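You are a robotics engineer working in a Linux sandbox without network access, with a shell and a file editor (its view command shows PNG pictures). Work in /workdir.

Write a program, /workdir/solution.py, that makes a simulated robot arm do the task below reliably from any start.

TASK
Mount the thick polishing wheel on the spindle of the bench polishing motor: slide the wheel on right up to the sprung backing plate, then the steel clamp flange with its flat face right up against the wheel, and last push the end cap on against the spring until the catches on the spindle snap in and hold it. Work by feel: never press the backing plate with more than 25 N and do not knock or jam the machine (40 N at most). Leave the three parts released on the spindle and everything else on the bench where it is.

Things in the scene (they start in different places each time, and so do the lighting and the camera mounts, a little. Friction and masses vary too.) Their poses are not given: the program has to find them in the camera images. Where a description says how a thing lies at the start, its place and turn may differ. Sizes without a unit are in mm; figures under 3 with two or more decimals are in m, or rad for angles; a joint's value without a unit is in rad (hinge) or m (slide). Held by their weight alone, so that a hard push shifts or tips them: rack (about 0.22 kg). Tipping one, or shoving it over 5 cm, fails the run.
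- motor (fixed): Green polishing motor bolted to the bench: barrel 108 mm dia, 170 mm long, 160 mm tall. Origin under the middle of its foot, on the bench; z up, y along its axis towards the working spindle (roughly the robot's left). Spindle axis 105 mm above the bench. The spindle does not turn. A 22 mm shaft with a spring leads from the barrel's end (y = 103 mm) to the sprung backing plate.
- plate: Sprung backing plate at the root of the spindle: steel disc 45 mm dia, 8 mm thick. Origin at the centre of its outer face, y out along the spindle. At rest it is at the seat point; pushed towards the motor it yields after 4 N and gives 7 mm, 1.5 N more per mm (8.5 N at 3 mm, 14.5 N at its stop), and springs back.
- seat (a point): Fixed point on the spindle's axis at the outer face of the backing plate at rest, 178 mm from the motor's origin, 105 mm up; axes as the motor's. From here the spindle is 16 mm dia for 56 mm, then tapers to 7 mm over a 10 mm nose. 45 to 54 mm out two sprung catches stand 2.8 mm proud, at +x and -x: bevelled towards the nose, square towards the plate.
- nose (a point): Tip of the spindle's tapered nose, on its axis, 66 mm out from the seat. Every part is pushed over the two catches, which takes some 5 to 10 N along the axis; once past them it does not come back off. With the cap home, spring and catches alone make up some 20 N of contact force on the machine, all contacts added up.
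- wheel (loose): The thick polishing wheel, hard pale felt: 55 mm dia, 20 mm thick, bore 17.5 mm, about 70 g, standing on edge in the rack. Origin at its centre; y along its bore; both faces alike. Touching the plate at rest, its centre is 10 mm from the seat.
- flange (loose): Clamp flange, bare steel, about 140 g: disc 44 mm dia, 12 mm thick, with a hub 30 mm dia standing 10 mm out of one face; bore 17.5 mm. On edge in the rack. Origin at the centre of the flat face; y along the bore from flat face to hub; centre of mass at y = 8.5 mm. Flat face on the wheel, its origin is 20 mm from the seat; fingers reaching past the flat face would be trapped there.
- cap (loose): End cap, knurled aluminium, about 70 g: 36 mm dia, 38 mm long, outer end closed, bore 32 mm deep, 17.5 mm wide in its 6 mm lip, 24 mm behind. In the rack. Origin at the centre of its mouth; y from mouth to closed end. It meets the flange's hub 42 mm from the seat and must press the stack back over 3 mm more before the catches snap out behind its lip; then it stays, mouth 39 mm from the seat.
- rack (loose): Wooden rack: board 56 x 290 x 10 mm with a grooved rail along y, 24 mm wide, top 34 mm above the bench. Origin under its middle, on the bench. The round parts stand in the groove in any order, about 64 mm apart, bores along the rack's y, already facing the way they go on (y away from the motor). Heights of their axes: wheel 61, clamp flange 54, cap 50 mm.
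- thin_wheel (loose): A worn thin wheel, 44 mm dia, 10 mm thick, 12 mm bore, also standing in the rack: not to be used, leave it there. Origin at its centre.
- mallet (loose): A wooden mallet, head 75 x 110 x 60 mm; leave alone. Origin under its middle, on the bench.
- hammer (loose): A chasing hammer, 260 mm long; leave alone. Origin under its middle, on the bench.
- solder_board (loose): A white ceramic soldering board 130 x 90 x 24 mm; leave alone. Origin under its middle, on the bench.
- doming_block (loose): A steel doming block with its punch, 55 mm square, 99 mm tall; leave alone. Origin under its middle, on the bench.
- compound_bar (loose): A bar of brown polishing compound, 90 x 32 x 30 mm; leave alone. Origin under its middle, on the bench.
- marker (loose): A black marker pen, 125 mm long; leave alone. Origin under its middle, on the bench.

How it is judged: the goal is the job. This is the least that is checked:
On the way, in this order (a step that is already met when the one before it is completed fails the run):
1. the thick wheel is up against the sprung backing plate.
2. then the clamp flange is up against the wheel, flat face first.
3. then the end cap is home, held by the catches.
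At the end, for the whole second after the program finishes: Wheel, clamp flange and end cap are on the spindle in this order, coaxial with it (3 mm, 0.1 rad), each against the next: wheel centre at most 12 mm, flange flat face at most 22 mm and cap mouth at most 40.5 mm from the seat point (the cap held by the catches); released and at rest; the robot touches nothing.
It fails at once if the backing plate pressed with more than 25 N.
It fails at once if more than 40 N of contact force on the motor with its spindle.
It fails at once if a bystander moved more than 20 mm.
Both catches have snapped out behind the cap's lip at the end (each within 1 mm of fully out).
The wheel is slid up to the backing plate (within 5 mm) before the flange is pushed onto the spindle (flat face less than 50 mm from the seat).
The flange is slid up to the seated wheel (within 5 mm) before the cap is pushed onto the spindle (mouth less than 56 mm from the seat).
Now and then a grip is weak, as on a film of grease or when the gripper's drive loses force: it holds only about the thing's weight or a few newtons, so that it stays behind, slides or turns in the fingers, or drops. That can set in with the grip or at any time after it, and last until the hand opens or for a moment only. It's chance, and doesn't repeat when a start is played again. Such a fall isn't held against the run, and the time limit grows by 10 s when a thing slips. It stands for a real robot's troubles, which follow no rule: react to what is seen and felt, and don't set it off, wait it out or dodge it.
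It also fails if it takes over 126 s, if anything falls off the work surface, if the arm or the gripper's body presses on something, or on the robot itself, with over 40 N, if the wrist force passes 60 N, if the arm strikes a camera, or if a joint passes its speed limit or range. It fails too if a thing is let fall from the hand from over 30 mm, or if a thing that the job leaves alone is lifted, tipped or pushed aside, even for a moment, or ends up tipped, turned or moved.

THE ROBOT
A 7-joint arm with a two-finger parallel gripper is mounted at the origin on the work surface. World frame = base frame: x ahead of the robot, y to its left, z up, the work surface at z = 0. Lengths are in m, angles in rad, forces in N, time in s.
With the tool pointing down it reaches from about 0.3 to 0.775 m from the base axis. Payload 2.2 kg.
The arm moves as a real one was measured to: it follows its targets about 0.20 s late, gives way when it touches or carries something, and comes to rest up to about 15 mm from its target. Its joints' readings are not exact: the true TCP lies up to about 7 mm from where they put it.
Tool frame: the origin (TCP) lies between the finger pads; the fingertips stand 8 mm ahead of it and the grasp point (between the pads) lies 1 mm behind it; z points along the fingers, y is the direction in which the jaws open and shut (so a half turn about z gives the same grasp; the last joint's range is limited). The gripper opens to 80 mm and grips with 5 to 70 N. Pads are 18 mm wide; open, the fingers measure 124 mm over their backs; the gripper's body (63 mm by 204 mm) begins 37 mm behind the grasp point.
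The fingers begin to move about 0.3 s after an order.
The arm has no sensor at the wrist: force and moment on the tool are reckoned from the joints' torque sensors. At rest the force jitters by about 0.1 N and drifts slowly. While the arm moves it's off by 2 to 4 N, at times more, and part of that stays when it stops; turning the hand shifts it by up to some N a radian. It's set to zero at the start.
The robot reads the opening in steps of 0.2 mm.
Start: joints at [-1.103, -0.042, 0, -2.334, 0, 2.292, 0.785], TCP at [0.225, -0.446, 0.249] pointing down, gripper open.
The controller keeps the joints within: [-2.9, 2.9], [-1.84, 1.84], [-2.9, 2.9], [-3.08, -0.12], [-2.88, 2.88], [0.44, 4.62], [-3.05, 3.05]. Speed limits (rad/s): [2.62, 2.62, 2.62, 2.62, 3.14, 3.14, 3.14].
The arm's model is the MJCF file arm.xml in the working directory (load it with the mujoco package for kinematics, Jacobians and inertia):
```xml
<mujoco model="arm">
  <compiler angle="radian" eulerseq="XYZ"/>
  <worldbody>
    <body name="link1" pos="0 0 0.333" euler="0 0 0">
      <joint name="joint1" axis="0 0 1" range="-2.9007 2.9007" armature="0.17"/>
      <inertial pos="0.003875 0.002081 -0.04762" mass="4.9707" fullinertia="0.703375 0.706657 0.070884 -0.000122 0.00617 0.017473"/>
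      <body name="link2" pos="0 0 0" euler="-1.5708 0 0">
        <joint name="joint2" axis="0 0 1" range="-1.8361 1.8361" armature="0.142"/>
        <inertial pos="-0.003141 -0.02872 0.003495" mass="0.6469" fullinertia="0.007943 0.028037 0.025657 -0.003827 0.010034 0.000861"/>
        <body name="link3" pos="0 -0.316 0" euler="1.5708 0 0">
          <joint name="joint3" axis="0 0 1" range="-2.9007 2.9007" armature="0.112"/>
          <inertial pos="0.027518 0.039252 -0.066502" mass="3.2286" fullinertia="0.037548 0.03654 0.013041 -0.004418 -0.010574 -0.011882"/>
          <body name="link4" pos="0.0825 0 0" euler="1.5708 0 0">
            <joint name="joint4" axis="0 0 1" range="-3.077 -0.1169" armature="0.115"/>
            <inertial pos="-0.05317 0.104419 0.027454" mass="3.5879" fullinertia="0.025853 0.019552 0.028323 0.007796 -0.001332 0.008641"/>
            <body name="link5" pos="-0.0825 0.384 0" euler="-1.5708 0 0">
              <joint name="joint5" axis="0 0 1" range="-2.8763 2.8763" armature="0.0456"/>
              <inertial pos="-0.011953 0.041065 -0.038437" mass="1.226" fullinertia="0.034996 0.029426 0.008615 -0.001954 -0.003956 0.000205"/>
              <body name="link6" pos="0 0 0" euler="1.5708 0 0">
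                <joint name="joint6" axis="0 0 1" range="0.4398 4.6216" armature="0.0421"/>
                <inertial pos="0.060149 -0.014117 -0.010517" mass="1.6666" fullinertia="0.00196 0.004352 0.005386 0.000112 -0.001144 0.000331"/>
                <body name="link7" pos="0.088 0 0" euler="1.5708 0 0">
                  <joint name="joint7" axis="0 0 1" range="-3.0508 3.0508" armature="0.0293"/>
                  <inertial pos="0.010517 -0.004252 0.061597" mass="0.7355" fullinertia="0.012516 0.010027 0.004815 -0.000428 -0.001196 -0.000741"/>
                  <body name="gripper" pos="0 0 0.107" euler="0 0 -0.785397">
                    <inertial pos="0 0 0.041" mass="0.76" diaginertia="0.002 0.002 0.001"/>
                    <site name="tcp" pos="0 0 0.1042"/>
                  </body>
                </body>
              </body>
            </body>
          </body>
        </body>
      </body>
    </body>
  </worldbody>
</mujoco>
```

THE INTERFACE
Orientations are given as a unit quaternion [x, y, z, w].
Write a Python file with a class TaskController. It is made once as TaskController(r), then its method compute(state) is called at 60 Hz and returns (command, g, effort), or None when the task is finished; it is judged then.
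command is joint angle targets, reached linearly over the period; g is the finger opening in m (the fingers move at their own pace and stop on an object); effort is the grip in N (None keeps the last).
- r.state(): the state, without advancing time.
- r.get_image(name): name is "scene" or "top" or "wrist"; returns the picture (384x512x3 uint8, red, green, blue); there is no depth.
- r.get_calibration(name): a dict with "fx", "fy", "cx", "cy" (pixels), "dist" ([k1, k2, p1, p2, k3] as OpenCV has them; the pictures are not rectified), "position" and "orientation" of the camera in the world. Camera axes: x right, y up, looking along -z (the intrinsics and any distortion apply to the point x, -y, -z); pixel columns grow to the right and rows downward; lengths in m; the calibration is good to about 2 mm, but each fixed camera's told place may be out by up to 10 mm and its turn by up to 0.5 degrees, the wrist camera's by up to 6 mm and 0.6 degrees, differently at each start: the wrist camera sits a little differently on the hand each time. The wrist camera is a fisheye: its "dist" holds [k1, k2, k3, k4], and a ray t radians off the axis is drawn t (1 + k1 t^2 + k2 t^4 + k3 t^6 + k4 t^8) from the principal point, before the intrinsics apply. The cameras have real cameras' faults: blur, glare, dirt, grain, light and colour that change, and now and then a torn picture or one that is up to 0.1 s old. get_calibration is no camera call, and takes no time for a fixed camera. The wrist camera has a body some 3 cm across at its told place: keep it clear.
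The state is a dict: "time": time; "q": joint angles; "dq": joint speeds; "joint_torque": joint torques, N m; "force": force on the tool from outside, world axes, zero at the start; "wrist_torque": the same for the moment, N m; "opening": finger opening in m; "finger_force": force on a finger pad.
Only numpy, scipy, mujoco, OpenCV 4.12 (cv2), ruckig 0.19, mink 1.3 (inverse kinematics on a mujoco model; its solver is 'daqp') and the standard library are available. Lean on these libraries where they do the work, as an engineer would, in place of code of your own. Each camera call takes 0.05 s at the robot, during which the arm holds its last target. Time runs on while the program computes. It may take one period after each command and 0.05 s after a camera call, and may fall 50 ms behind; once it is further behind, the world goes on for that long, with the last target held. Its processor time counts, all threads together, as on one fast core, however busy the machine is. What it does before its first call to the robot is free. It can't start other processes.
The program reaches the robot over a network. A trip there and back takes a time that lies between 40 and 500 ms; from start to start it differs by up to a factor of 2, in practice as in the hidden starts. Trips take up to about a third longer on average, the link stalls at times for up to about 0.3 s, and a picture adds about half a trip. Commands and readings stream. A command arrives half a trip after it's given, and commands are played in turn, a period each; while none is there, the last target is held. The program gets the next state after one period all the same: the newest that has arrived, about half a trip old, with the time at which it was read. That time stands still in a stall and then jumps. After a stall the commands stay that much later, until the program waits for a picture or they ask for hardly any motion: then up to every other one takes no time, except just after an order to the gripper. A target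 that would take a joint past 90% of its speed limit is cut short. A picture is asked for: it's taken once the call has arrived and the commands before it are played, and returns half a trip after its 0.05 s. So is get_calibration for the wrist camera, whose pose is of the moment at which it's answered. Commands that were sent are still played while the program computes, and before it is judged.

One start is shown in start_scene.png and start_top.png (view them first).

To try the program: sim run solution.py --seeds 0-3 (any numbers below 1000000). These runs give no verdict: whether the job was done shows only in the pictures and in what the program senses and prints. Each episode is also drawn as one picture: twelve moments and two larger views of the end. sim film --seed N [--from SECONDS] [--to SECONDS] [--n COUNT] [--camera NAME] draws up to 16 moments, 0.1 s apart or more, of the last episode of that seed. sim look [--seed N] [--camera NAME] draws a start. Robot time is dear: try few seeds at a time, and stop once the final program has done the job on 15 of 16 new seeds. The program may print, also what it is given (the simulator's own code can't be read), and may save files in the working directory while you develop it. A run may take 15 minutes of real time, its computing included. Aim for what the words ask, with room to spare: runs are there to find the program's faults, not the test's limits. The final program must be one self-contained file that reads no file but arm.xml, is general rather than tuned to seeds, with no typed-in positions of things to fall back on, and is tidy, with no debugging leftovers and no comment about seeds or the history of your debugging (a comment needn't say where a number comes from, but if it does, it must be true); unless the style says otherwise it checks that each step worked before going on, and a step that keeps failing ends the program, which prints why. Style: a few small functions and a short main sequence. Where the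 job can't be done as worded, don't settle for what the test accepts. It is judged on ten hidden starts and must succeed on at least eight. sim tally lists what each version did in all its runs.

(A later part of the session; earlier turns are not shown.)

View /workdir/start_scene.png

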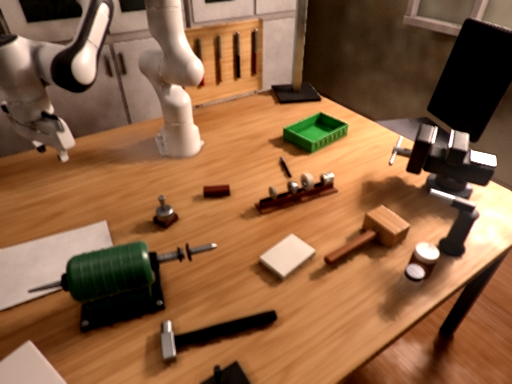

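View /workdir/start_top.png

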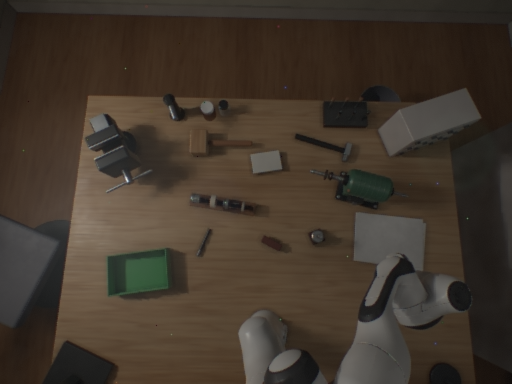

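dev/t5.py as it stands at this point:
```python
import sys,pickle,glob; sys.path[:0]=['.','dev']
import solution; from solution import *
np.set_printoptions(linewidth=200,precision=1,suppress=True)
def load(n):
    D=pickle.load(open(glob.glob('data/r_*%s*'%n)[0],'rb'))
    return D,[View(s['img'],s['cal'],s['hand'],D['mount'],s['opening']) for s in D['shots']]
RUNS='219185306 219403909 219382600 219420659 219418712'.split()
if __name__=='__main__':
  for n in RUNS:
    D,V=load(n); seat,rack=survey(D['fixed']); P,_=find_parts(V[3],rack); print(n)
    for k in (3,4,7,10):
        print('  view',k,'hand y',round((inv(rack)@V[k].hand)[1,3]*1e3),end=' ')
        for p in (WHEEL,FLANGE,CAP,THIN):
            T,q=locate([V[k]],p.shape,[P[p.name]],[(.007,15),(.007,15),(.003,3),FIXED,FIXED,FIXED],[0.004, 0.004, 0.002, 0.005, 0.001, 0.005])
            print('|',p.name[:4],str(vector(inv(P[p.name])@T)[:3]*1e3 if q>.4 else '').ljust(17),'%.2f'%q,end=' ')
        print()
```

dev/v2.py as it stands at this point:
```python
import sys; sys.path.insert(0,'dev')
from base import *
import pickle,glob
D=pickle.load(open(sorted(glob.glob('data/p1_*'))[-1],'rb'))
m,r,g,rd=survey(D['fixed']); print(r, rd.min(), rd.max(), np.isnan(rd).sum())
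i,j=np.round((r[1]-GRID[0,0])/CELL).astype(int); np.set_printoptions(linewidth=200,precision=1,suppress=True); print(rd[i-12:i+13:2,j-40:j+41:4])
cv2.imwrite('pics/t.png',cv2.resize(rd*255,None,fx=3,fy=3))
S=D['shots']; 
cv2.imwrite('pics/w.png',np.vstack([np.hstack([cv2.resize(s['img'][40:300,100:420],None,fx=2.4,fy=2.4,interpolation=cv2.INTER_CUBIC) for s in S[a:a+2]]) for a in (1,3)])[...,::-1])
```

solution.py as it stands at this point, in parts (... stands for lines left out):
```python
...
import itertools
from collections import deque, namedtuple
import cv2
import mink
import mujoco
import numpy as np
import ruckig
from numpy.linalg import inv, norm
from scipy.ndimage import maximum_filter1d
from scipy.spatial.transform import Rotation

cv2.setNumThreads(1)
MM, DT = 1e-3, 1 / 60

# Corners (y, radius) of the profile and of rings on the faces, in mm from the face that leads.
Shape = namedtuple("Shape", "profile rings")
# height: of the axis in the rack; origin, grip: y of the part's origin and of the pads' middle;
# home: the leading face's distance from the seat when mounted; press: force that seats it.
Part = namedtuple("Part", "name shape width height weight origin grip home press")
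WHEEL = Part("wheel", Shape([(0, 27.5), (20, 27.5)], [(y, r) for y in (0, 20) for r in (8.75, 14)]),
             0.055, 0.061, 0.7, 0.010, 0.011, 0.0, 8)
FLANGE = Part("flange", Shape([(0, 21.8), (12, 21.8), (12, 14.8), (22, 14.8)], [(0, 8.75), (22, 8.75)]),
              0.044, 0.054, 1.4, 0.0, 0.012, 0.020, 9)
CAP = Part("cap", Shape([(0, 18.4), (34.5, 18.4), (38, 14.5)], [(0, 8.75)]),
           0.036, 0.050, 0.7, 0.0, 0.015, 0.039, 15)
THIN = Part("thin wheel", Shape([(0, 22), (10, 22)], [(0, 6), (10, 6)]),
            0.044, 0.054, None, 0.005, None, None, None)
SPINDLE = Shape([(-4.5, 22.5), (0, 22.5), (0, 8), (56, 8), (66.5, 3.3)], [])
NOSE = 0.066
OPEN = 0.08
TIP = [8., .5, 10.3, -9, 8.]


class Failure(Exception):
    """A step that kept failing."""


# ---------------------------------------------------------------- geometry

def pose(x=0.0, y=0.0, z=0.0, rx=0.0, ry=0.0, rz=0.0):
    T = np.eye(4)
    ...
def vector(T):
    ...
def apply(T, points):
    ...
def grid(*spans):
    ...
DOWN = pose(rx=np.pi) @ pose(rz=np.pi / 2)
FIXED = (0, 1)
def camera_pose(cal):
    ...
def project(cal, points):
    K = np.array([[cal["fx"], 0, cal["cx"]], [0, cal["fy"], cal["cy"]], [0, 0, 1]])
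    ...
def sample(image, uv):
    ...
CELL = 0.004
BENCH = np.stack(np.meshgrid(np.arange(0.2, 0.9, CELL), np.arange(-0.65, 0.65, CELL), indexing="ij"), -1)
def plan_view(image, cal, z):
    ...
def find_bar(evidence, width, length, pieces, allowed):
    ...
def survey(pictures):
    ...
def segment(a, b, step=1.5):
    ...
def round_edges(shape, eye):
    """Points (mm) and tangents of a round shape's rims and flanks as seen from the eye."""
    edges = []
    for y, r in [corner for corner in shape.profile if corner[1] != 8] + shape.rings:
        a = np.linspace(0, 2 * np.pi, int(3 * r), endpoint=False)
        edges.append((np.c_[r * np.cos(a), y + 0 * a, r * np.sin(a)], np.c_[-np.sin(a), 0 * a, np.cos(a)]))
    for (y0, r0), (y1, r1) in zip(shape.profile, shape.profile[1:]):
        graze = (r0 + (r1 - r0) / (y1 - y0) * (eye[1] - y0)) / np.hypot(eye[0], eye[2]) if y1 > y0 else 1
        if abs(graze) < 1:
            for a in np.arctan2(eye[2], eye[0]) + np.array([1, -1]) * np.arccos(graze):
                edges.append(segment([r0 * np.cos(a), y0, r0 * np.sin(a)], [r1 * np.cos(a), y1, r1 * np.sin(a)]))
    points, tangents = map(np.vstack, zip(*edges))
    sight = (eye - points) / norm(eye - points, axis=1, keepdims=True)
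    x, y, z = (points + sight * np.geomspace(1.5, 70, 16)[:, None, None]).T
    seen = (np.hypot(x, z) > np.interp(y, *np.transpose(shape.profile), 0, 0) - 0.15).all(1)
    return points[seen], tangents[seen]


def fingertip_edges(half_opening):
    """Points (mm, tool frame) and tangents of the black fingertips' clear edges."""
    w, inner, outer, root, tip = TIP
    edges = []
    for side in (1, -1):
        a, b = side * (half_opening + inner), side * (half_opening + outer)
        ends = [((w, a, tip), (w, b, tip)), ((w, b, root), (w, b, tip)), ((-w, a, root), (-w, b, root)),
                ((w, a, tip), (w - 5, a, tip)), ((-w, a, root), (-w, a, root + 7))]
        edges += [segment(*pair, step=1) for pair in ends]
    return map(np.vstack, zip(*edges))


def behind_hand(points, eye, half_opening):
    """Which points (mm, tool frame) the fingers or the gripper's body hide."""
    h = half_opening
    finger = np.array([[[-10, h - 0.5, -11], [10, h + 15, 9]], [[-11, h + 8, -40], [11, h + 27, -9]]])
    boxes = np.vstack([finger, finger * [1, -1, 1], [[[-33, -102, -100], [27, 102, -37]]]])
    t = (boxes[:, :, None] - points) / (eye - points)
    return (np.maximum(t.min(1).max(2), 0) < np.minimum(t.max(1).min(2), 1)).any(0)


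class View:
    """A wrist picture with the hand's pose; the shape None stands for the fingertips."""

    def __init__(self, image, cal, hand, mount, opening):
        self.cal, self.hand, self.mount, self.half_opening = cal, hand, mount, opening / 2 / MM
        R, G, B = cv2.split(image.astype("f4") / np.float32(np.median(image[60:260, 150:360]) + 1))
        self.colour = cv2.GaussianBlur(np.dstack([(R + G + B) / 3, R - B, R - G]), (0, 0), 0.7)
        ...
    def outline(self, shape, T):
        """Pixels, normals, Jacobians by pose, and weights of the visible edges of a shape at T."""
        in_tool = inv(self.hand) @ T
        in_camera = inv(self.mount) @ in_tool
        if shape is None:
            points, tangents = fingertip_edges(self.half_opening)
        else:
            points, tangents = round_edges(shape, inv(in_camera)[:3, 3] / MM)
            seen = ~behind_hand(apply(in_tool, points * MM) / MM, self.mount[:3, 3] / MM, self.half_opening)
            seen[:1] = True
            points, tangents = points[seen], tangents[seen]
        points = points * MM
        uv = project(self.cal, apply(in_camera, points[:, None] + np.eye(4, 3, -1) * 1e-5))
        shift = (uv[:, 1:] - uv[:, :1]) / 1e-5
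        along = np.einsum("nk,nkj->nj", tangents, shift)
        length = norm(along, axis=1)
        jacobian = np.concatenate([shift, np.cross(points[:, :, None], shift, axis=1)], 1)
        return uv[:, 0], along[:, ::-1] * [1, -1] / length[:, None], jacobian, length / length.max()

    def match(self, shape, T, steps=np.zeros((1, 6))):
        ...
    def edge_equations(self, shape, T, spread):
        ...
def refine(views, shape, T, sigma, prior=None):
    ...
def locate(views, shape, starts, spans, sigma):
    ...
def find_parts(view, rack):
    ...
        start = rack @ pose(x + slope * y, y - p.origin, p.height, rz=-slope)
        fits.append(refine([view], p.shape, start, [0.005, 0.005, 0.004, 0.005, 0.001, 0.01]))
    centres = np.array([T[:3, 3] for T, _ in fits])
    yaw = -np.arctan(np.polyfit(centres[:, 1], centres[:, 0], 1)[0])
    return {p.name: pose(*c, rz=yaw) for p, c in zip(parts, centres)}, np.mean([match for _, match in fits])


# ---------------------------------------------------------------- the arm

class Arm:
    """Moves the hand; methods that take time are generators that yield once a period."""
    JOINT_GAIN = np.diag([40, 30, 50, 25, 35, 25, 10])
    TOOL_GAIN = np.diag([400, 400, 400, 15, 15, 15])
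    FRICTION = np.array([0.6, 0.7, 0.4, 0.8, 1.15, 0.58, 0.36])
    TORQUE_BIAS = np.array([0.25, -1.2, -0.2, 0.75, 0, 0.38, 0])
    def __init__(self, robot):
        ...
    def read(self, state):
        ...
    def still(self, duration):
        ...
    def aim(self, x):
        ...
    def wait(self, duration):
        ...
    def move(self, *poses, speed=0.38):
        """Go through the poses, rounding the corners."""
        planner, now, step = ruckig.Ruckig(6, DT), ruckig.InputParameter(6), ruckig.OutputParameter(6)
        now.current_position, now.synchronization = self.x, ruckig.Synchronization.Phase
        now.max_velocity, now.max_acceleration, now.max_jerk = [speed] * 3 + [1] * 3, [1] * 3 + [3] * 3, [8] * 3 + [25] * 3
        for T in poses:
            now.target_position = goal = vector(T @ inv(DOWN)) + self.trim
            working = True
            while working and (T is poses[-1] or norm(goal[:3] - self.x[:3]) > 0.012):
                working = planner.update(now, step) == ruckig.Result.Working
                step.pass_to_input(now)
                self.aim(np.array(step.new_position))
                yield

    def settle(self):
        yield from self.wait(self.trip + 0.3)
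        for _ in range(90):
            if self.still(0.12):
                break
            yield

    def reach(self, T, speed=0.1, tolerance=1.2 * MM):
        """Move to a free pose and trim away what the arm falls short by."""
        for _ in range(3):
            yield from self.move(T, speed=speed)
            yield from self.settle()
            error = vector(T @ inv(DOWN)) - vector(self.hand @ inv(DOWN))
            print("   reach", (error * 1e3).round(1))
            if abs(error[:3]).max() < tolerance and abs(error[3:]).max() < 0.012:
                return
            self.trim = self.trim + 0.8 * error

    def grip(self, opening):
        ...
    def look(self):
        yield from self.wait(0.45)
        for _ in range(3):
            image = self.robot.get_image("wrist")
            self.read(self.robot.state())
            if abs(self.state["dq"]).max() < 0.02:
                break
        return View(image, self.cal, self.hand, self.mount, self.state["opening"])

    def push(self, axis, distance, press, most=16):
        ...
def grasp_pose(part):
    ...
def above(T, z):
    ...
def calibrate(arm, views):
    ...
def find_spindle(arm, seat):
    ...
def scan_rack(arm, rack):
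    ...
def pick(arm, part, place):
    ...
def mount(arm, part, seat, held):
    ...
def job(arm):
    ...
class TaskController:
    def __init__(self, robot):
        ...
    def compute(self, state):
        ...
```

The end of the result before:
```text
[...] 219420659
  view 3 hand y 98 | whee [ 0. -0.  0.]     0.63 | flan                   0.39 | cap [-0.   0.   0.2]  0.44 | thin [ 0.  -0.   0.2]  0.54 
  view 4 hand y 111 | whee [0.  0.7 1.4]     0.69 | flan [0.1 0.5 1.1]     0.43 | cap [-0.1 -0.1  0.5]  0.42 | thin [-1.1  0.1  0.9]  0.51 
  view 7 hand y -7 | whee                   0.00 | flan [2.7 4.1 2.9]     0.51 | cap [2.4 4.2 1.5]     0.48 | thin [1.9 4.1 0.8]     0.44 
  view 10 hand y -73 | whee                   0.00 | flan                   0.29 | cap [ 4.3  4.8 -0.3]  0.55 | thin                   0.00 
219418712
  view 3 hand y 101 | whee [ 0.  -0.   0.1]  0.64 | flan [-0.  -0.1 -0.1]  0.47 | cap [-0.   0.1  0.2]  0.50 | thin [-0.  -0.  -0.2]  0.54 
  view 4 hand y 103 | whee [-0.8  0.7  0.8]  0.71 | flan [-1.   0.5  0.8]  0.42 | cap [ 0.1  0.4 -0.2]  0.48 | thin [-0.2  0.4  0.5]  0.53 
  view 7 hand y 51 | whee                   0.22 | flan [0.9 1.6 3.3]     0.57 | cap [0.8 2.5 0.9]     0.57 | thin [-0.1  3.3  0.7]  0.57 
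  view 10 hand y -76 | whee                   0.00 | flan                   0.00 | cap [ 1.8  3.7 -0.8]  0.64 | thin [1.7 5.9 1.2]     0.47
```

```bash
cd /workdir; cat > dev/t6.py <<'E'
exec(open('dev/t5.py').read().split("if __name__")[0])
def show(D,k,v,items,box,Z=5):
    x0,y0,x1,y1=box; im=cv2.resize(D['shots'][k]['img'][y0:y1,x0:x1],None,fx=Z,fy=Z,interpolation=cv2.INTER_CUBIC)
    for sh,T in items:
        for p in (v.outline(sh,T)[0]-[x0,y0]+.5)*Z-.5: cv2.circle(im,np.round(p).astype(int),1,(255,0,0),-1)
    return im
R=[load(n) for n in RUNS]; rows=[]; obs={}
SG=[0.001, 0.004, 0.004, 0.04, 0.001, 0.01]
for p,k in((WHEEL,5),(FLANGE,8),(CAP,11)):
    row=[]; obs[p.name]=[]
    for D,V in R:
        v=V[k]; T0=v.hand@inv(grasp_pose(p)); T,q=locate([v],p.shape,[T0],[(0.002, 3), (0.008, 17), (0.008, 17), FIXED, FIXED, FIXED],SG); obs[p.name].append((v,T0,T))
        c=v.outline(p.shape,T)[0].mean(0).astype(int); row.append(show(D,k,v,[(p.shape,T)],(c[0]-38,c[1]-33,c[0]+38,c[1]+33)))
    rows.append(np.hstack(row))
cv2.imwrite('pics/w.png',np.vstack(rows)[...,::-1])
def scan(n,make,ps):
    ps=list(ps)
    for it in range(2):
      for i in range(len(ps)):
        vs=ps[i]+np.arange(-1.2,1.3,.3); sc=[]
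        for x in vs:
            ps[i]=x; sc.append(np.mean([refine([v],make(*ps),T,SG,T0)[1] for v,T0,T in obs[n]]))
        ps[i]=vs[np.argmax(sc)]
        if it: print(n,i,np.array(sc)*100,np.array(ps))
    for v,T0,T in obs[n]: print('   ',vector(inv(T0)@refine([v],make(*ps),T,SG,T0)[0])*1e3)
scan('wheel',lambda a,b,c:Shape([(0,27.5),(c,27.5)],[(0,b),(0,a)]),[14,8.75,20])
scan('flange',lambda a,b,c,e:Shape([(0,22),(a,e),(12,b),(22,b)],[(0,c)]),[11,15,8.75,22])
scan('cap',lambda a,b,c,e:Shape([(0,a),(34.5,b),(38,14.5)],[(0,c)]),[18,18.4,8.75,0][:3]+[0])
# fingertips
def tips(V):
    out=[]
    for v in V: 
        w=View.__new__(View); vars(w).update(vars(v),hand=np.eye(4)); out.append(w)
    return out
TV=[tips([V[0],V[1],V[3]]) for D,V in R]; TIP=solution.TIP
def total(sel=slice(None)):
    r=[refine(V[sel],None,np.eye(4),[.01]*3+[.001]*3) for V in TV]; return np.mean([q for T,q in r]),np.array([vector(T)[:3]*1e3 for T,q in r])
for it in range(3):
  for i in range(4):
    v0=TIP[i]; sc=[]; dv=np.arange(-.75,.8,.25)
    for x in dv: TIP[i]=v0+x; sc.append(total()[0])
    TIP[i]=v0+dv[np.argmax(sc)]
    if it==2: print(i,np.array(sc)*100,np.array(TIP))
print(total())
E
OMP_NUM_THREADS=1 python dev/t6.py
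```

View /workdir/pics/w.png

```text
wheel 0 [60.9 63.  64.3 65.1 65.6 65.5 65.3 64.7 63.8] [14.   8.8 21.2]
wheel 1 [64.  64.8 65.1 65.6 65.6 65.4 64.9 64.2 63.1] [14.   8.8 21.2]
wheel 2 [65.6 65.6 65.6 65.6 65.6 65.5 65.6 65.7 65.5] [14.   8.8 22.1]
    [ 0.2 -0.1  1.4 16.9  0.  -0.8]
    [ 0.4  0.9 -0.  10.8 -0.   1.7]
    [ 0.2 -0.5 -0.6  8.7  0.   0.7]
    [ 0.4  1.1 -0.6  8.7 -0.  -0.4]
    [ 0.2  1.1 -0.2 13.8 -0.  -0.2]
flange 0 [65.8 65.8 65.8 65.7 65.9 65.9 65.8 65.9 65.8] [10.7 13.8  9.7 22. ]
flange 1 [65.9 65.9 65.9 65.9 65.9 65.9 65.9 65.9 65.9] [10.7 12.6  9.7 22. ]
flange 2 [64.1 64.9 65.6 65.9 65.9 65.6 65.  64.  62.7] [10.7 12.6  9.7 22. ]
flange 3 [64.9 65.2 65.9 65.8 65.9 65.9 65.6 65.3 65. ] [10.7 12.6  9.7 22. ]
    [  0.5   1.1  -2.5 -35.4   0.   -0.7]
    [  0.4   0.1   0.2 -13.2   0.    0.3]
    [  0.2   0.2  -0.8 -23.5  -0.   -0.3]
    [  0.3  -0.2  -0.2 -34.8   0.    1.1]
    [  0.4  -1.1   0.5 -13.7  -0.   -0.1]
cap 0 [63.1 65.7 67.  68.  68.6 68.6 69.  67.8 68. ] [17.7 19.6  9.1 -1.2]
cap 1 [68.6 68.6 68.7 68.8 69.  69.1 69.  69.1 69.2] [17.7 20.8  9.1 -1.2]
cap 2 [66.4 67.4 68.5 68.7 69.2 69.2 68.7 67.5 66. ] [17.7 20.8  9.1 -1.2]
cap 3 [69.2 69.2 69.2 69.2 69.2 69.2 69.2 69.2 69.2] [17.7 20.8  9.1 -2.4]
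    [ 0.4 -0.9  4.3 -5.6 -0.   1.5]
    [ 0.6  0.5  0.9 -2.7 -0.   1.1]
    [ 0.3 -1.2  1.8 -0.4 -0.  -0.3]
    [   1.    -1.1    3.  -124.9   -0.     0.5]
    [ 0.3  0.6  2.1 -8.6 -0.   0.4]
0 [70.2 71.5 72.4 72.9 73.  72.6 71.8] [ 8.2 -0.2 10.1 -7.5  8. ]
1 [70.6 71.8 72.7 73.  73.  72.7 72.1] [ 8.2  0.  10.1 -7.5  8. ]
2 [72.  72.4 72.8 73.  72.9 72.5 71.9] [ 8.2  0.  10.1 -7.5  8. ]
3 [71.8 72.2 72.7 73.  73.3 73.4 73.4] [ 8.2  0.  10.1 -6.8  8. ]
(np.float64(0.7344028120824584), array([[ 0.9, -0.3, -2.3],
       [ 0.7, -0.3, -1.9],
       [ 0.7, -0.3, -2.1],
       [ 0.9, -0.3, -2.3],
       [ 0.7, -0.3, -1.9]]))
```

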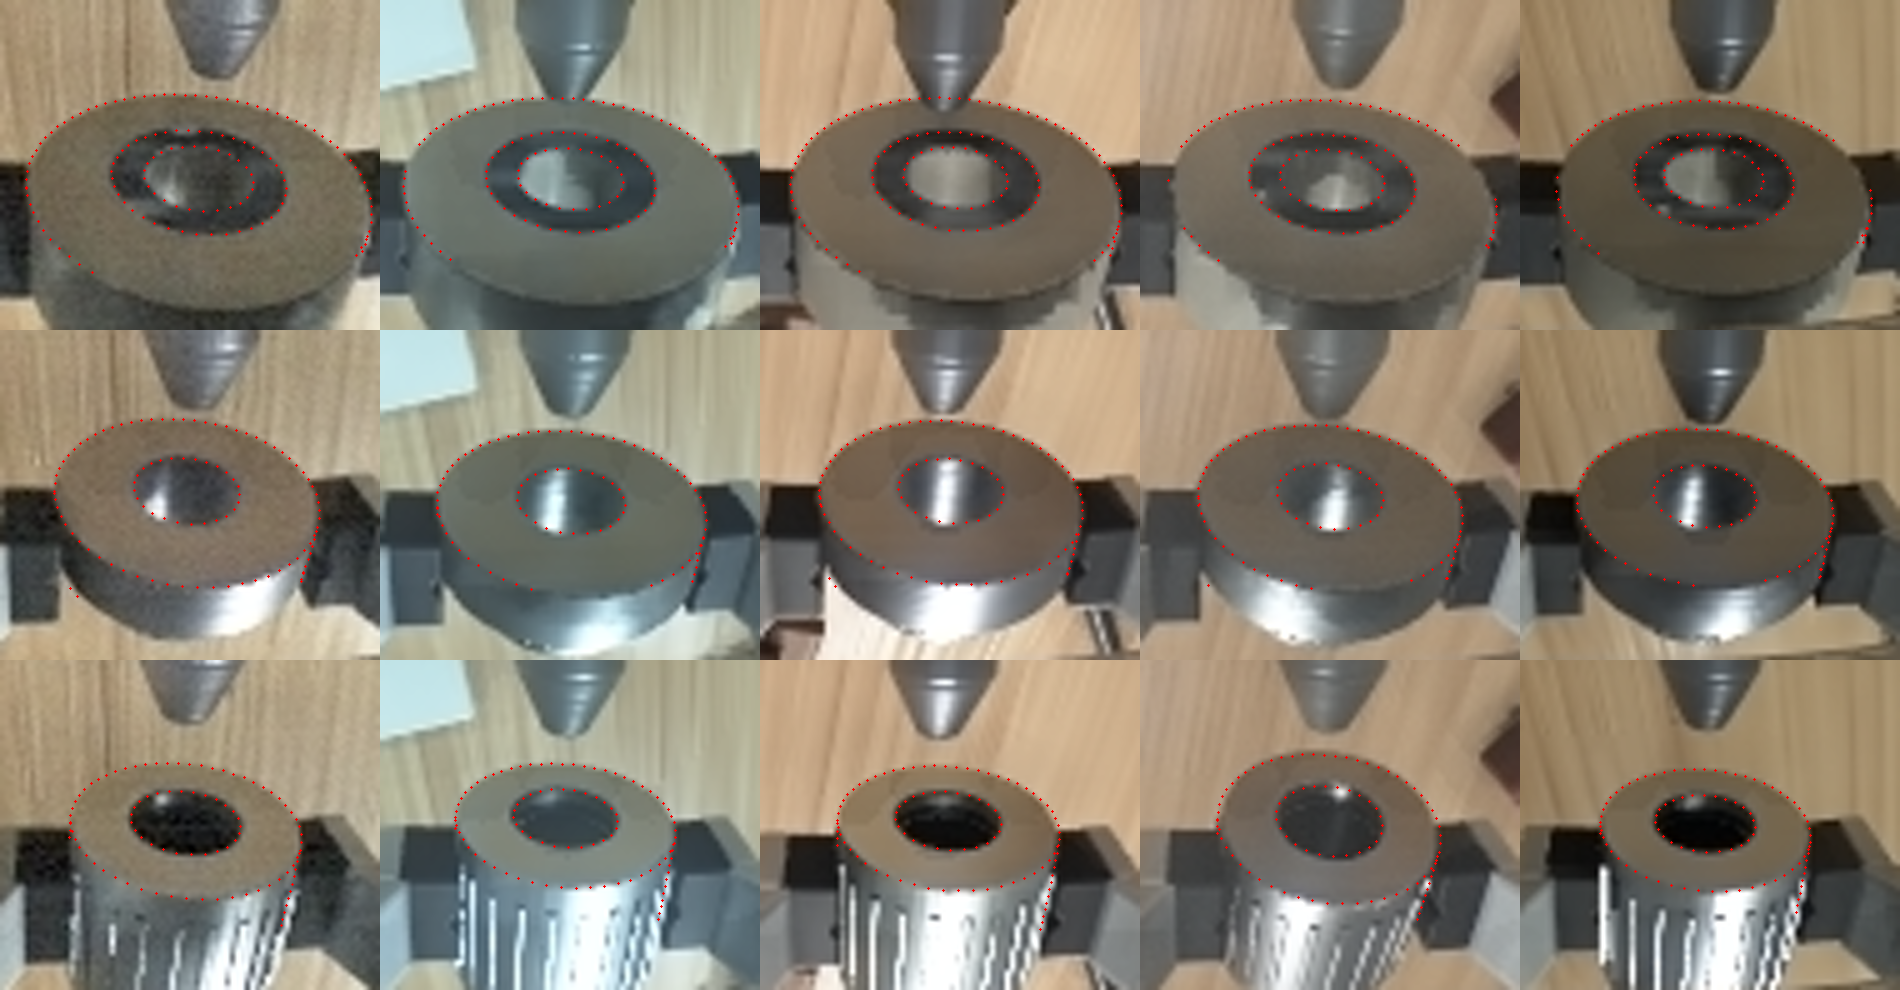

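```bash
cd /workdir; python - <<'E'
s=open('solution.py').read()
a=s.index("# Corners (y, radius)"); b=s.index("class Failure")
s=s[:a]+'''# Corners (y, radius) of the profile and of rings on the faces, in mm from the face that leads.
Shape = namedtuple("Shape", "profile rings")
# height: of the axis in the rack; origin, grip: y of the part's origin and of the pads' middle;
# touch, home: depth (seat to leading face) on meeting the stack and when mounted; press: seating force.
Part = namedtuple("Part", "name shape width height origin grip weight touch home press", defaults=[None] * 5)
WHEEL = Part("wheel", Shape([(0, 27.5), (20, 27.5)], [(y, r) for y in (0, 20) for r in (8.75, 14)]),
             0.055, 0.061, 0.010, 0.011, 0.7, 0.0, 0.0, 7.5)
FLANGE = Part("flange", Shape([(0, 22), (11.5, 22), (12, 15), (22, 15)], [(0, 9.5), (22, 8.75)]),
              0.044, 0.054, 0.0, 0.012, 1.4, 0.020, 0.020, 8.5)
CAP = Part("cap", Shape([(0, 18), (34.5, 18.5), (38, 14.5)], [(0, 9)]),
           0.036, 0.050, 0.0, 0.019, 0.7, 0.042, 0.039, 15)
THIN = Part("thin wheel", Shape([(0, 22), (10, 22)], [(0, 6), (10, 6)]), 0.044, 0.054, 0.005)
PARTS = WHEEL, FLANGE, CAP
SHAFT = 8
SPINDLE = Shape([(-4.5, 22.5), (0, 22.5), (0, SHAFT), (56, SHAFT), (66.5, 3.3)], [])
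NOSE, PAST_CATCHES = 0.066, 0.0445
OPEN, GRIP_FORCE = 0.08, 60
TRAVEL_HEIGHT = 0.128


'''+s[b:]
s=s.replace("corner[1] != 8]","corner[1] != SHAFT]").replace("w, inner, outer, root, tip = TIP","w, inner, outer, root, tip = 8.2, 0.2, 10.2, -8.3, 8").replace("[27, 102, -37]","[11, 102, -37]")
s=s.replace("        in_tool = inv(self.hand) @ T\n","        in_tool = T if shape is None else inv(self.hand) @ T\n")
s=s.replace('the shape None stands for the fingertips.','the shape None stands for the fingertips, posed in the tool frame.')
a=s.index("# ---------------------------------------------------------------- the arm")
s=s[:a].rstrip()+'''


def find_held(view, part):
    """The part's pose in the tool frame, however it has slid or turned between the pads, and the match."""
    starts = [view.hand @ inv(DOWN) @ pose(rx=turn, y=0) @ pose(y=-part.grip) for turn in np.linspace(-0.6, 0.6, 9)]
    spans = [FIXED, (0.018, 31), (0.012, 21), FIXED, FIXED, FIXED]
    T, match = locate([view], part.shape, starts, spans, [0.001, 0.01, 0.006, 0.06, 0.001, 0.01])
    return inv(view.hand) @ T, match


def stack(part, depth):
    """The spindle's shape with the earlier parts seated and this one at the given depth."""
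    def shifted(corners, by):
        return [(y + by / MM, r) for y, r in corners]

    squeeze = min(depth - part.touch, 0)
    profile = shifted(SPINDLE.profile[:2], squeeze)
    for earlier in PARTS[:PARTS.index(part)]:
        profile += shifted(earlier.shape.profile, earlier.touch + squeeze)
    if depth / MM > profile[-1][0] + 0.01:
        profile += [(profile[-1][0], SHAFT), (depth / MM, SHAFT)]
    profile += shifted(part.shape.profile, depth)
    if profile[-1][0] < 56:
        profile += [(profile[-1][0], SHAFT)] + SPINDLE.profile[-2:]
    return Shape(profile, shifted(part.shape.rings, depth))


def find_depth(view, part, seat):
    """How far from the seat the part's leading face is on the spindle, and the match."""
    steps = grid((0.0015, 5), (0.0012, 5), (0.0012, 3), FIXED, FIXED, FIXED)
    depths = np.arange(part.touch - 0.006, NOSE + 0.002, 0.7 * MM)
    scores = np.array([view.match(stack(part, depth), seat, steps) for depth in depths])
    i, k = np.unravel_index(scores.argmax(), scores.shape)
    return depths[i] + steps[k, 1] * (depths[i] < part.touch), scores[i, k]


'''+s[a:]
a=s.index("    def reach(self")
s=s[:a]+'''    def correct(self, T):
        """Trim away most of what the hand falls short of T by; returns that error."""
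        error = vector(T @ inv(DOWN)) - vector(self.hand @ inv(DOWN))
        self.trim = self.trim + 0.75 * error
        print("   err", (error * 1e3).round(1))
        return error

    def reach(self, T, tolerance=(1.5 * MM,) * 3):
        """Move to a free pose until the hand is within tolerance of it."""
        for _ in range(3):
            yield from self.move(T, speed=0.1)
            yield from self.settle()
            if (abs(T - self.hand)[:3, 3] < tolerance).all():
                return
            self.correct(T)

    def fingers(self, opening):
        self.opening = opening
        yield from self.wait(self.trip + 0.3)
        for _ in range(45):
            if abs(self.state["opening"] - opening) < MM or (opening < OPEN and self.firm()):
                break
            yield

    def firm(self):
        return self.state["finger_force"] > 0.8 * GRIP_FORCE

    def look(self, pause=0.55):
        yield from self.wait(pause)
        for _ in range(3):
            image = self.robot.get_image("wrist")
            self.read(self.robot.state())
            if abs(self.state["dq"]).max() < 0.015:
                break
        return View(image, self.cal, self.hand, self.mount, self.state["opening"])

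    def push(self, T, axis, force=0, most=16):
        """Run the target along the axis to T and on by what gives `force` there; never press with over `most`."""
        give = axis @ self.compliance @ axis
        goal, felt, held_back = T[:3, 3] @ axis + force * give, self.state["force"] @ axis, 0
        felt += ((self.x - self.trim)[:3] - self.hand[:3, 3]) @ axis / give
        while held_back < self.trip + 0.6:
            target = (self.x - self.trim)[:3] @ axis
            if target > goal - 1e-6:
                break
            allowed = min(goal, self.hand[:3, 3] @ axis + most * give, target + 0.03 * DT)
            blocked = allowed < target + 0.02 * MM or felt - self.state["force"] @ axis > most + 4
            held_back = held_back + DT if blocked else 0
            self.aim(self.x + np.r_[axis, 0, 0, 0] * max(allowed - target, 0) * (not blocked or allowed == goal))
            yield


# ---------------------------------------------------------------- the job

def grasp(part):
    """The hand in the part's frame."""
    return pose(y=part.grip) @ DOWN


def above(T, z):
    return pose(z=max(z - T[2, 3], 0)) @ T


def see(arm, what, find, least=0.33):
    """Take wrist pictures until find(view) matches well enough; returns what it found."""
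    for attempt in range(3):
        found, match = find((yield from arm.look(0.1 if attempt else 0.55)))
        print("  saw", what, round(match, 2), "t", round(arm.state["time"], 1))
        if match > least:
            return found
    raise Failure(f"the wrist camera does not show {what}")


def travel(arm, *poses):
    arm.trim = np.zeros(6)
    yield from arm.move(above(pose(*arm.x) @ DOWN, TRAVEL_HEIGHT), above(poses[0], TRAVEL_HEIGHT), *poses)


def find_spindle(arm, rough):
    """Calibrate the wrist camera on the fingertips at two openings, then measure the seat from two places."""
    views = [(yield from arm.look(0))]

    def fingertips(view):
        views.append(view)
        return locate(views, None, [np.eye(4)], [(0.008, 17)] * 3 + [FIXED] * 3, [0.004] * 3 + [0.001] * 3)

    arm.opening = 0.03
    over = rough @ pose(y=0.07, z=0.045) @ DOWN
    yield from arm.move(above(over, 0.22), over)
    tips = yield from see(arm, "the fingertips", fingertips)
    print("cal", (vector(tips) * 1e3).round(1))
    arm.opening, arm.mount = OPEN, inv(tips) @ arm.mount
    spans = [(0.054, 55), (0.036, 25), (0.008, 3), FIXED, FIXED, (0.18, 7)]
    sigma = [0.03, 0.03, 0.006, 0.008, 0.001, 0.15]
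    first = views[-1]
    first.mount = arm.mount
    seat, match = locate([first], SPINDLE, [rough], spans, sigma)
    if match < 0.45:
        seat = yield from see(arm, "the spindle", lambda view: locate([view], SPINDLE, [rough], spans, sigma), 0.45)
    yield from arm.move(seat @ pose(y=0.105, z=0.005) @ DOWN, speed=0.15)
    return (yield from see(arm, "the spindle", lambda view: refine([first, view], SPINDLE, seat, sigma), 0.45))


def holding(arm, part):
    """The part's pose in the hand, or None if the fingers are empty."""
    if arm.state["opening"] < arm.opening + 0.5 * MM and arm.state["finger_force"] < 1:
        return None
    return (yield from see(arm, f"the {part.name} in the hand", lambda view: find_held(view, part)))


def sound(arm, part, held):
    """Whether the part sits between the pads as it was gripped, and the fingers press it."""
    slip = vector(grasp(part) @ held @ pose(y=part.grip)) - [0, part.grip, 0, 0, 0, 0]
    print("   held", (slip * 1e3).round(1), round(arm.state["finger_force"], 1))
    return arm.firm() and abs(slip[1]) < 3 * MM and abs(slip[2]) < 4 * MM and abs(slip[3]) < 0.15


def put_back(arm, place, held):
    if held is not None:
        yield from arm.move(place @ pose(z=0.008) @ inv(held), speed=0.1)
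        yield from arm.reach(place @ pose(z=0.001) @ inv(held), (2 * MM, 3 * MM, 2 * MM))
    arm.load = 0
    yield from arm.fingers(OPEN)


def pick(arm, part, place):
    """Take the part out of the rack with a sound grip; returns where it stood."""
    spans = [(0.009, 15), (0.012, 21), (0.004, 3), FIXED, FIXED, FIXED]
    sigma = [0.005, 0.005, 0.002, 0.005, 0.001, 0.005]
    for _ in range(4):
        hover = place @ pose(z=0.048) @ grasp(part)
        yield from travel(arm, hover)
        place = yield from see(arm, f"the {part.name} in the rack",
                               lambda view: locate([view], part.shape, [place], spans, sigma))
        arm.correct(hover)
        yield from arm.reach(place @ grasp(part))
        yield from arm.fingers(part.width - 0.004)
        arm.load = part.weight
        yield from arm.move(place @ pose(z=0.012) @ grasp(part), speed=0.05)
        held = yield from holding(arm, part)
        if held is not None and sound(arm, part, held):
            return place
        print(f"The {part.name} slipped on lifting: gripping it again.")
        yield from put_back(arm, place, held)
    raise Failure(f"the {part.name} keeps slipping out of the grip")


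def thread(arm, part, seat):
    """Bring the part over the catches, a step at a time; returns the seat, the pose in the hand and whether it got past."""
    ready = seat @ pose(y=NOSE + 0.022) @ grasp(part)
    yield from travel(arm, seat @ pose(y=NOSE + 0.05) @ grasp(part), ready)
    held = yield from holding(arm, part)
    if held is None or not sound(arm, part, held):
        return seat, held, False
    bare = SPINDLE if part is WHEEL else Shape([(part.touch / MM + 3, SHAFT)] + SPINDLE.profile[-2:], [])
    old = seat
    seat, match = refine([arm.view], bare, seat, [0.002, 0.001, 0.001, 0.003, 0.001, 0.005])
    print("   spindle", (vector(inv(old) @ seat) * 1e3).round(1), round(match, 2))
    arm.correct(ready)
    yield from arm.reach(seat @ pose(y=NOSE + 0.007) @ inv(held), (1.5 * MM, 3 * MM, 1.5 * MM))
    for target in (0.040, 0.032, 0.025, 0.020):
        yield from arm.push(seat @ pose(y=target) @ inv(held), -seat[:3, 1])
        depth = yield from see(arm, f"the {part.name} on the spindle", lambda view: find_depth(view, part, seat), 0.25)
        slip = depth - (inv(seat) @ arm.hand @ held)[1, 3]
        print("   step", round(depth * 1e3, 1), "slip", round(slip * 1e3, 1), (vector(inv(seat) @ arm.hand @ held) * 1e3).round(1), arm.state["force"].round(1), round(arm.state["finger_force"]))
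        if depth < PAST_CATCHES:
            return seat, held @ pose(y=slip * (slip > 3 * MM)), True
        if slip > 3 * MM or depth > 0.056:
            break
    yield from arm.move(seat @ pose(y=NOSE + 0.022 - max(slip, 0)) @ inv(held), speed=0.05)
    return seat, (yield from holding(arm, part)), False


def press_home(arm, part, seat, held):
    """Press the part against the stack and let go; grip and press again while it is seen to be short."""
    for _ in range(4):
        if sound(arm, part, held):
            yield from arm.push(seat @ pose(y=part.home) @ inv(held), -seat[:3, 1], part.press)
            yield from arm.settle()
            print("   pushed", (vector(inv(seat) @ arm.hand @ held) * 1e3).round(1), arm.state["force"].round(1))
        yield from arm.move(pose(*(arm.hand[:3, 3] - MM * seat[:3, 1])) @ pose(0, 0, 0, *(arm.x - arm.trim)[3:]) @ DOWN, speed=0.06)
        arm.load = 0
        yield from arm.fingers(OPEN)
        yield from travel(arm, seat @ pose(y=part.home + 0.06, z=0.045) @ grasp(part))
        depth = yield from see(arm, f"the {part.name} on the spindle", lambda view: find_depth(view, part, seat), 0.25)
        print("   mounted", round(depth * 1e3, 1))
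        if depth < part.home + (1.3 if part is CAP else 2.5) * MM:
            return
        print(f"The {part.name} is {(depth - part.home) / MM:.1f} mm short: gripping it again.")
        hold = seat @ pose(y=depth) @ grasp(part)
        yield from arm.move(pose(z=0.04) @ hold)
        yield from arm.reach(hold)
        yield from arm.fingers(part.width - 0.004)
        held = inv(arm.hand) @ seat @ pose(y=depth)
    raise Failure(f"the {part.name} does not stay home")


def mount(arm, part, place, seat):
    for _ in range(4):
        place = yield from pick(arm, part, place)
        measured, held, past = yield from thread(arm, part, seat)
        if past:
            return (yield from press_home(arm, part, measured, held))
        if held is None:
            raise Failure(f"the {part.name} dropped")
        print(f"The {part.name} slipped or stuck: back to the rack for a new grip.")
        yield from travel(arm, place @ pose(z=0.03) @ inv(held))
        yield from put_back(arm, place, (yield from holding(arm, part)))
    raise Failure(f"the {part.name} does not go over the catches")


def job(arm):
    seat, rack = survey(arm.fixed_pictures)
    print("survey", (vector(seat) * 1e3).round(1), (vector(rack) * 1e3).round(1), arm.trip)
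    seat = yield from find_spindle(arm, seat)
    print("seat", (vector(seat) * 1e3).round(1))
    yield from travel(arm, rack @ pose(y=0.10, z=0.15) @ DOWN)
    places = yield from see(arm, "the parts in the rack", lambda view: find_parts(view, rack), 0.4)
    for part in PARTS:
        yield from mount(arm, part, places[part.name], seat)
    print("Done: wheel, flange and cap are on the spindle.")


class TaskController:
    def __init__(self, robot):
        self.arm = Arm(robot)
        self.steps = job(self.arm)

    def compute(self, state):
        self.arm.read(state)
        try:
            next(self.steps)
        except StopIteration:
            return None
        except Failure as reason:
            print("Stopped:", reason)
            return None
        return self.arm.command, self.arm.opening, GRIP_FORCE
'''
s=s.replace('''        return View(image, self.cal, self.hand, self.mount, self.state["opening"])''','''        self.view = View(image, self.cal, self.hand, self.mount, self.state["opening"])
        return self.view''')
s=s.replace('''    if arm.state["opening"] < arm.opening + 0.5 * MM and arm.state["finger_force"] < 1:
        return None
    return (yield from see(arm, f"the {part.name} in the hand", lambda view: find_held(view, part)))''','''    def find(view):
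        return (None, 1) if arm.state["finger_force"] < 0.2 else find_held(view, part)

    return (yield from see(arm, f"the {part.name} in the hand", find))''')
s=s.replace("working and (T is poses[-1] or","working and (i == len(poses) - 1 or").replace("for T in poses:\n            now.target","for i, T in enumerate(poses):\n            now.target")
open('solution.py','w').write(s)
E
cat > dev/t7.py <<'E'
exec(open('dev/t5.py').read().split("if __name__")[0]); import time
for n in RUNS:
    D,V=load(n); seat,rack=survey(D['fixed']); spans = [(0.054, 55), (0.036, 25), (0.008, 3), FIXED, FIXED, (0.18, 7)]; sigma = [0.03, 0.03, 0.006, 0.008, 0.001, 0.15]
    seat,q=locate(V[1:2],SPINDLE,[seat],spans,sigma); seat,q2=refine(V[1:3],SPINDLE,seat,sigma); print(n,round(q,2),round(q2,2))
    for p,k in((WHEEL,5),(FLANGE,8),(CAP,11)):
        t=time.process_time(); h,q=find_held(V[k],p); t1=time.process_time(); d,q2=find_depth(V[k+1],p,seat)
        print('  ',p.name,vector(grasp(p)@h)*1e3,'%.2f'%q,'| depth %.1f %.2f'%(d*1e3,q2),'cpu %.2f %.2f'%(t1-t,time.process_time()-t1))
E
OMP_NUM_THREADS=1 python dev/t7.py
```

```text
219185306 0.68 0.64
   wheel [ 0.   0.2  1.1  5.5 -0.   0.3] 0.63 | depth 1.0 0.57 cpu 0.07 0.21
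   flange [  0.2   1.8  -3.4 -55.3   0.    0.4] 0.70 | depth 22.4 0.58 cpu 0.05 0.17
   cap [  0.    4.1   0.9 -16.5  -0.    1.7] 0.63 | depth 39.3 0.54 cpu 0.07 0.15
219403909 0.7 0.64
   wheel [ 0.3  0.4  0.8  7.8 -0.   0.3] 0.59 | depth 1.0 0.62 cpu 0.08 0.26
   flange [  0.2   0.8  -0.5 -38.8   0.    0.3] 0.64 | depth 21.7 0.62 cpu 0.07 0.18
   cap [  0.2   6.4  -3.7 -28.4   0.   -1.8] 0.64 | depth 39.4 0.55 cpu 0.05 0.12
219382600 0.75 0.68
   wheel [ 0.2 -0.5 -0.5  4.1 -0.   1.4] 0.62 | depth 3.8 0.60 cpu 0.06 0.22
   flange [  0.1   0.6  -1.4 -33.8   0.    1.1] 0.68 | depth 23.1 0.66 cpu 0.06 0.18
   cap [ -0.4   5.6  -4.5 -42.7  -0.   -0.3] 0.72 | depth 39.5 0.59 cpu 0.05 0.14
219420659 0.69 0.63
   wheel [ 0.2  1.3 -0.8  0.9 -0.   0.6] 0.61 | depth 1.0 0.59 cpu 0.07 0.24
   flange [  0.    0.3  -0.9 -50.7  -0.    1.8] 0.64 | depth 21.0 0.60 cpu 0.05 0.16
   cap [  -0.1    5.1   -2.  -202.5    0.3    3.3] 0.61 | depth 38.7 0.56 cpu 0.05 0.15
219418712 0.76 0.71
   wheel [ 0.   1.6 -0.8  2.   0.   0.2] 0.61 | depth 2.4 0.62 cpu 0.06 0.24
   flange [  0.1  -0.5  -0.2 -40.2   0.   -0.5] 0.69 | depth 22.4 0.67 cpu 0.06 0.17
   cap [ -0.1   6.8  -3.  -43.2   0.   -4.1] 0.68 | depth 38.2 0.62 cpu 0.05 0.13
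```

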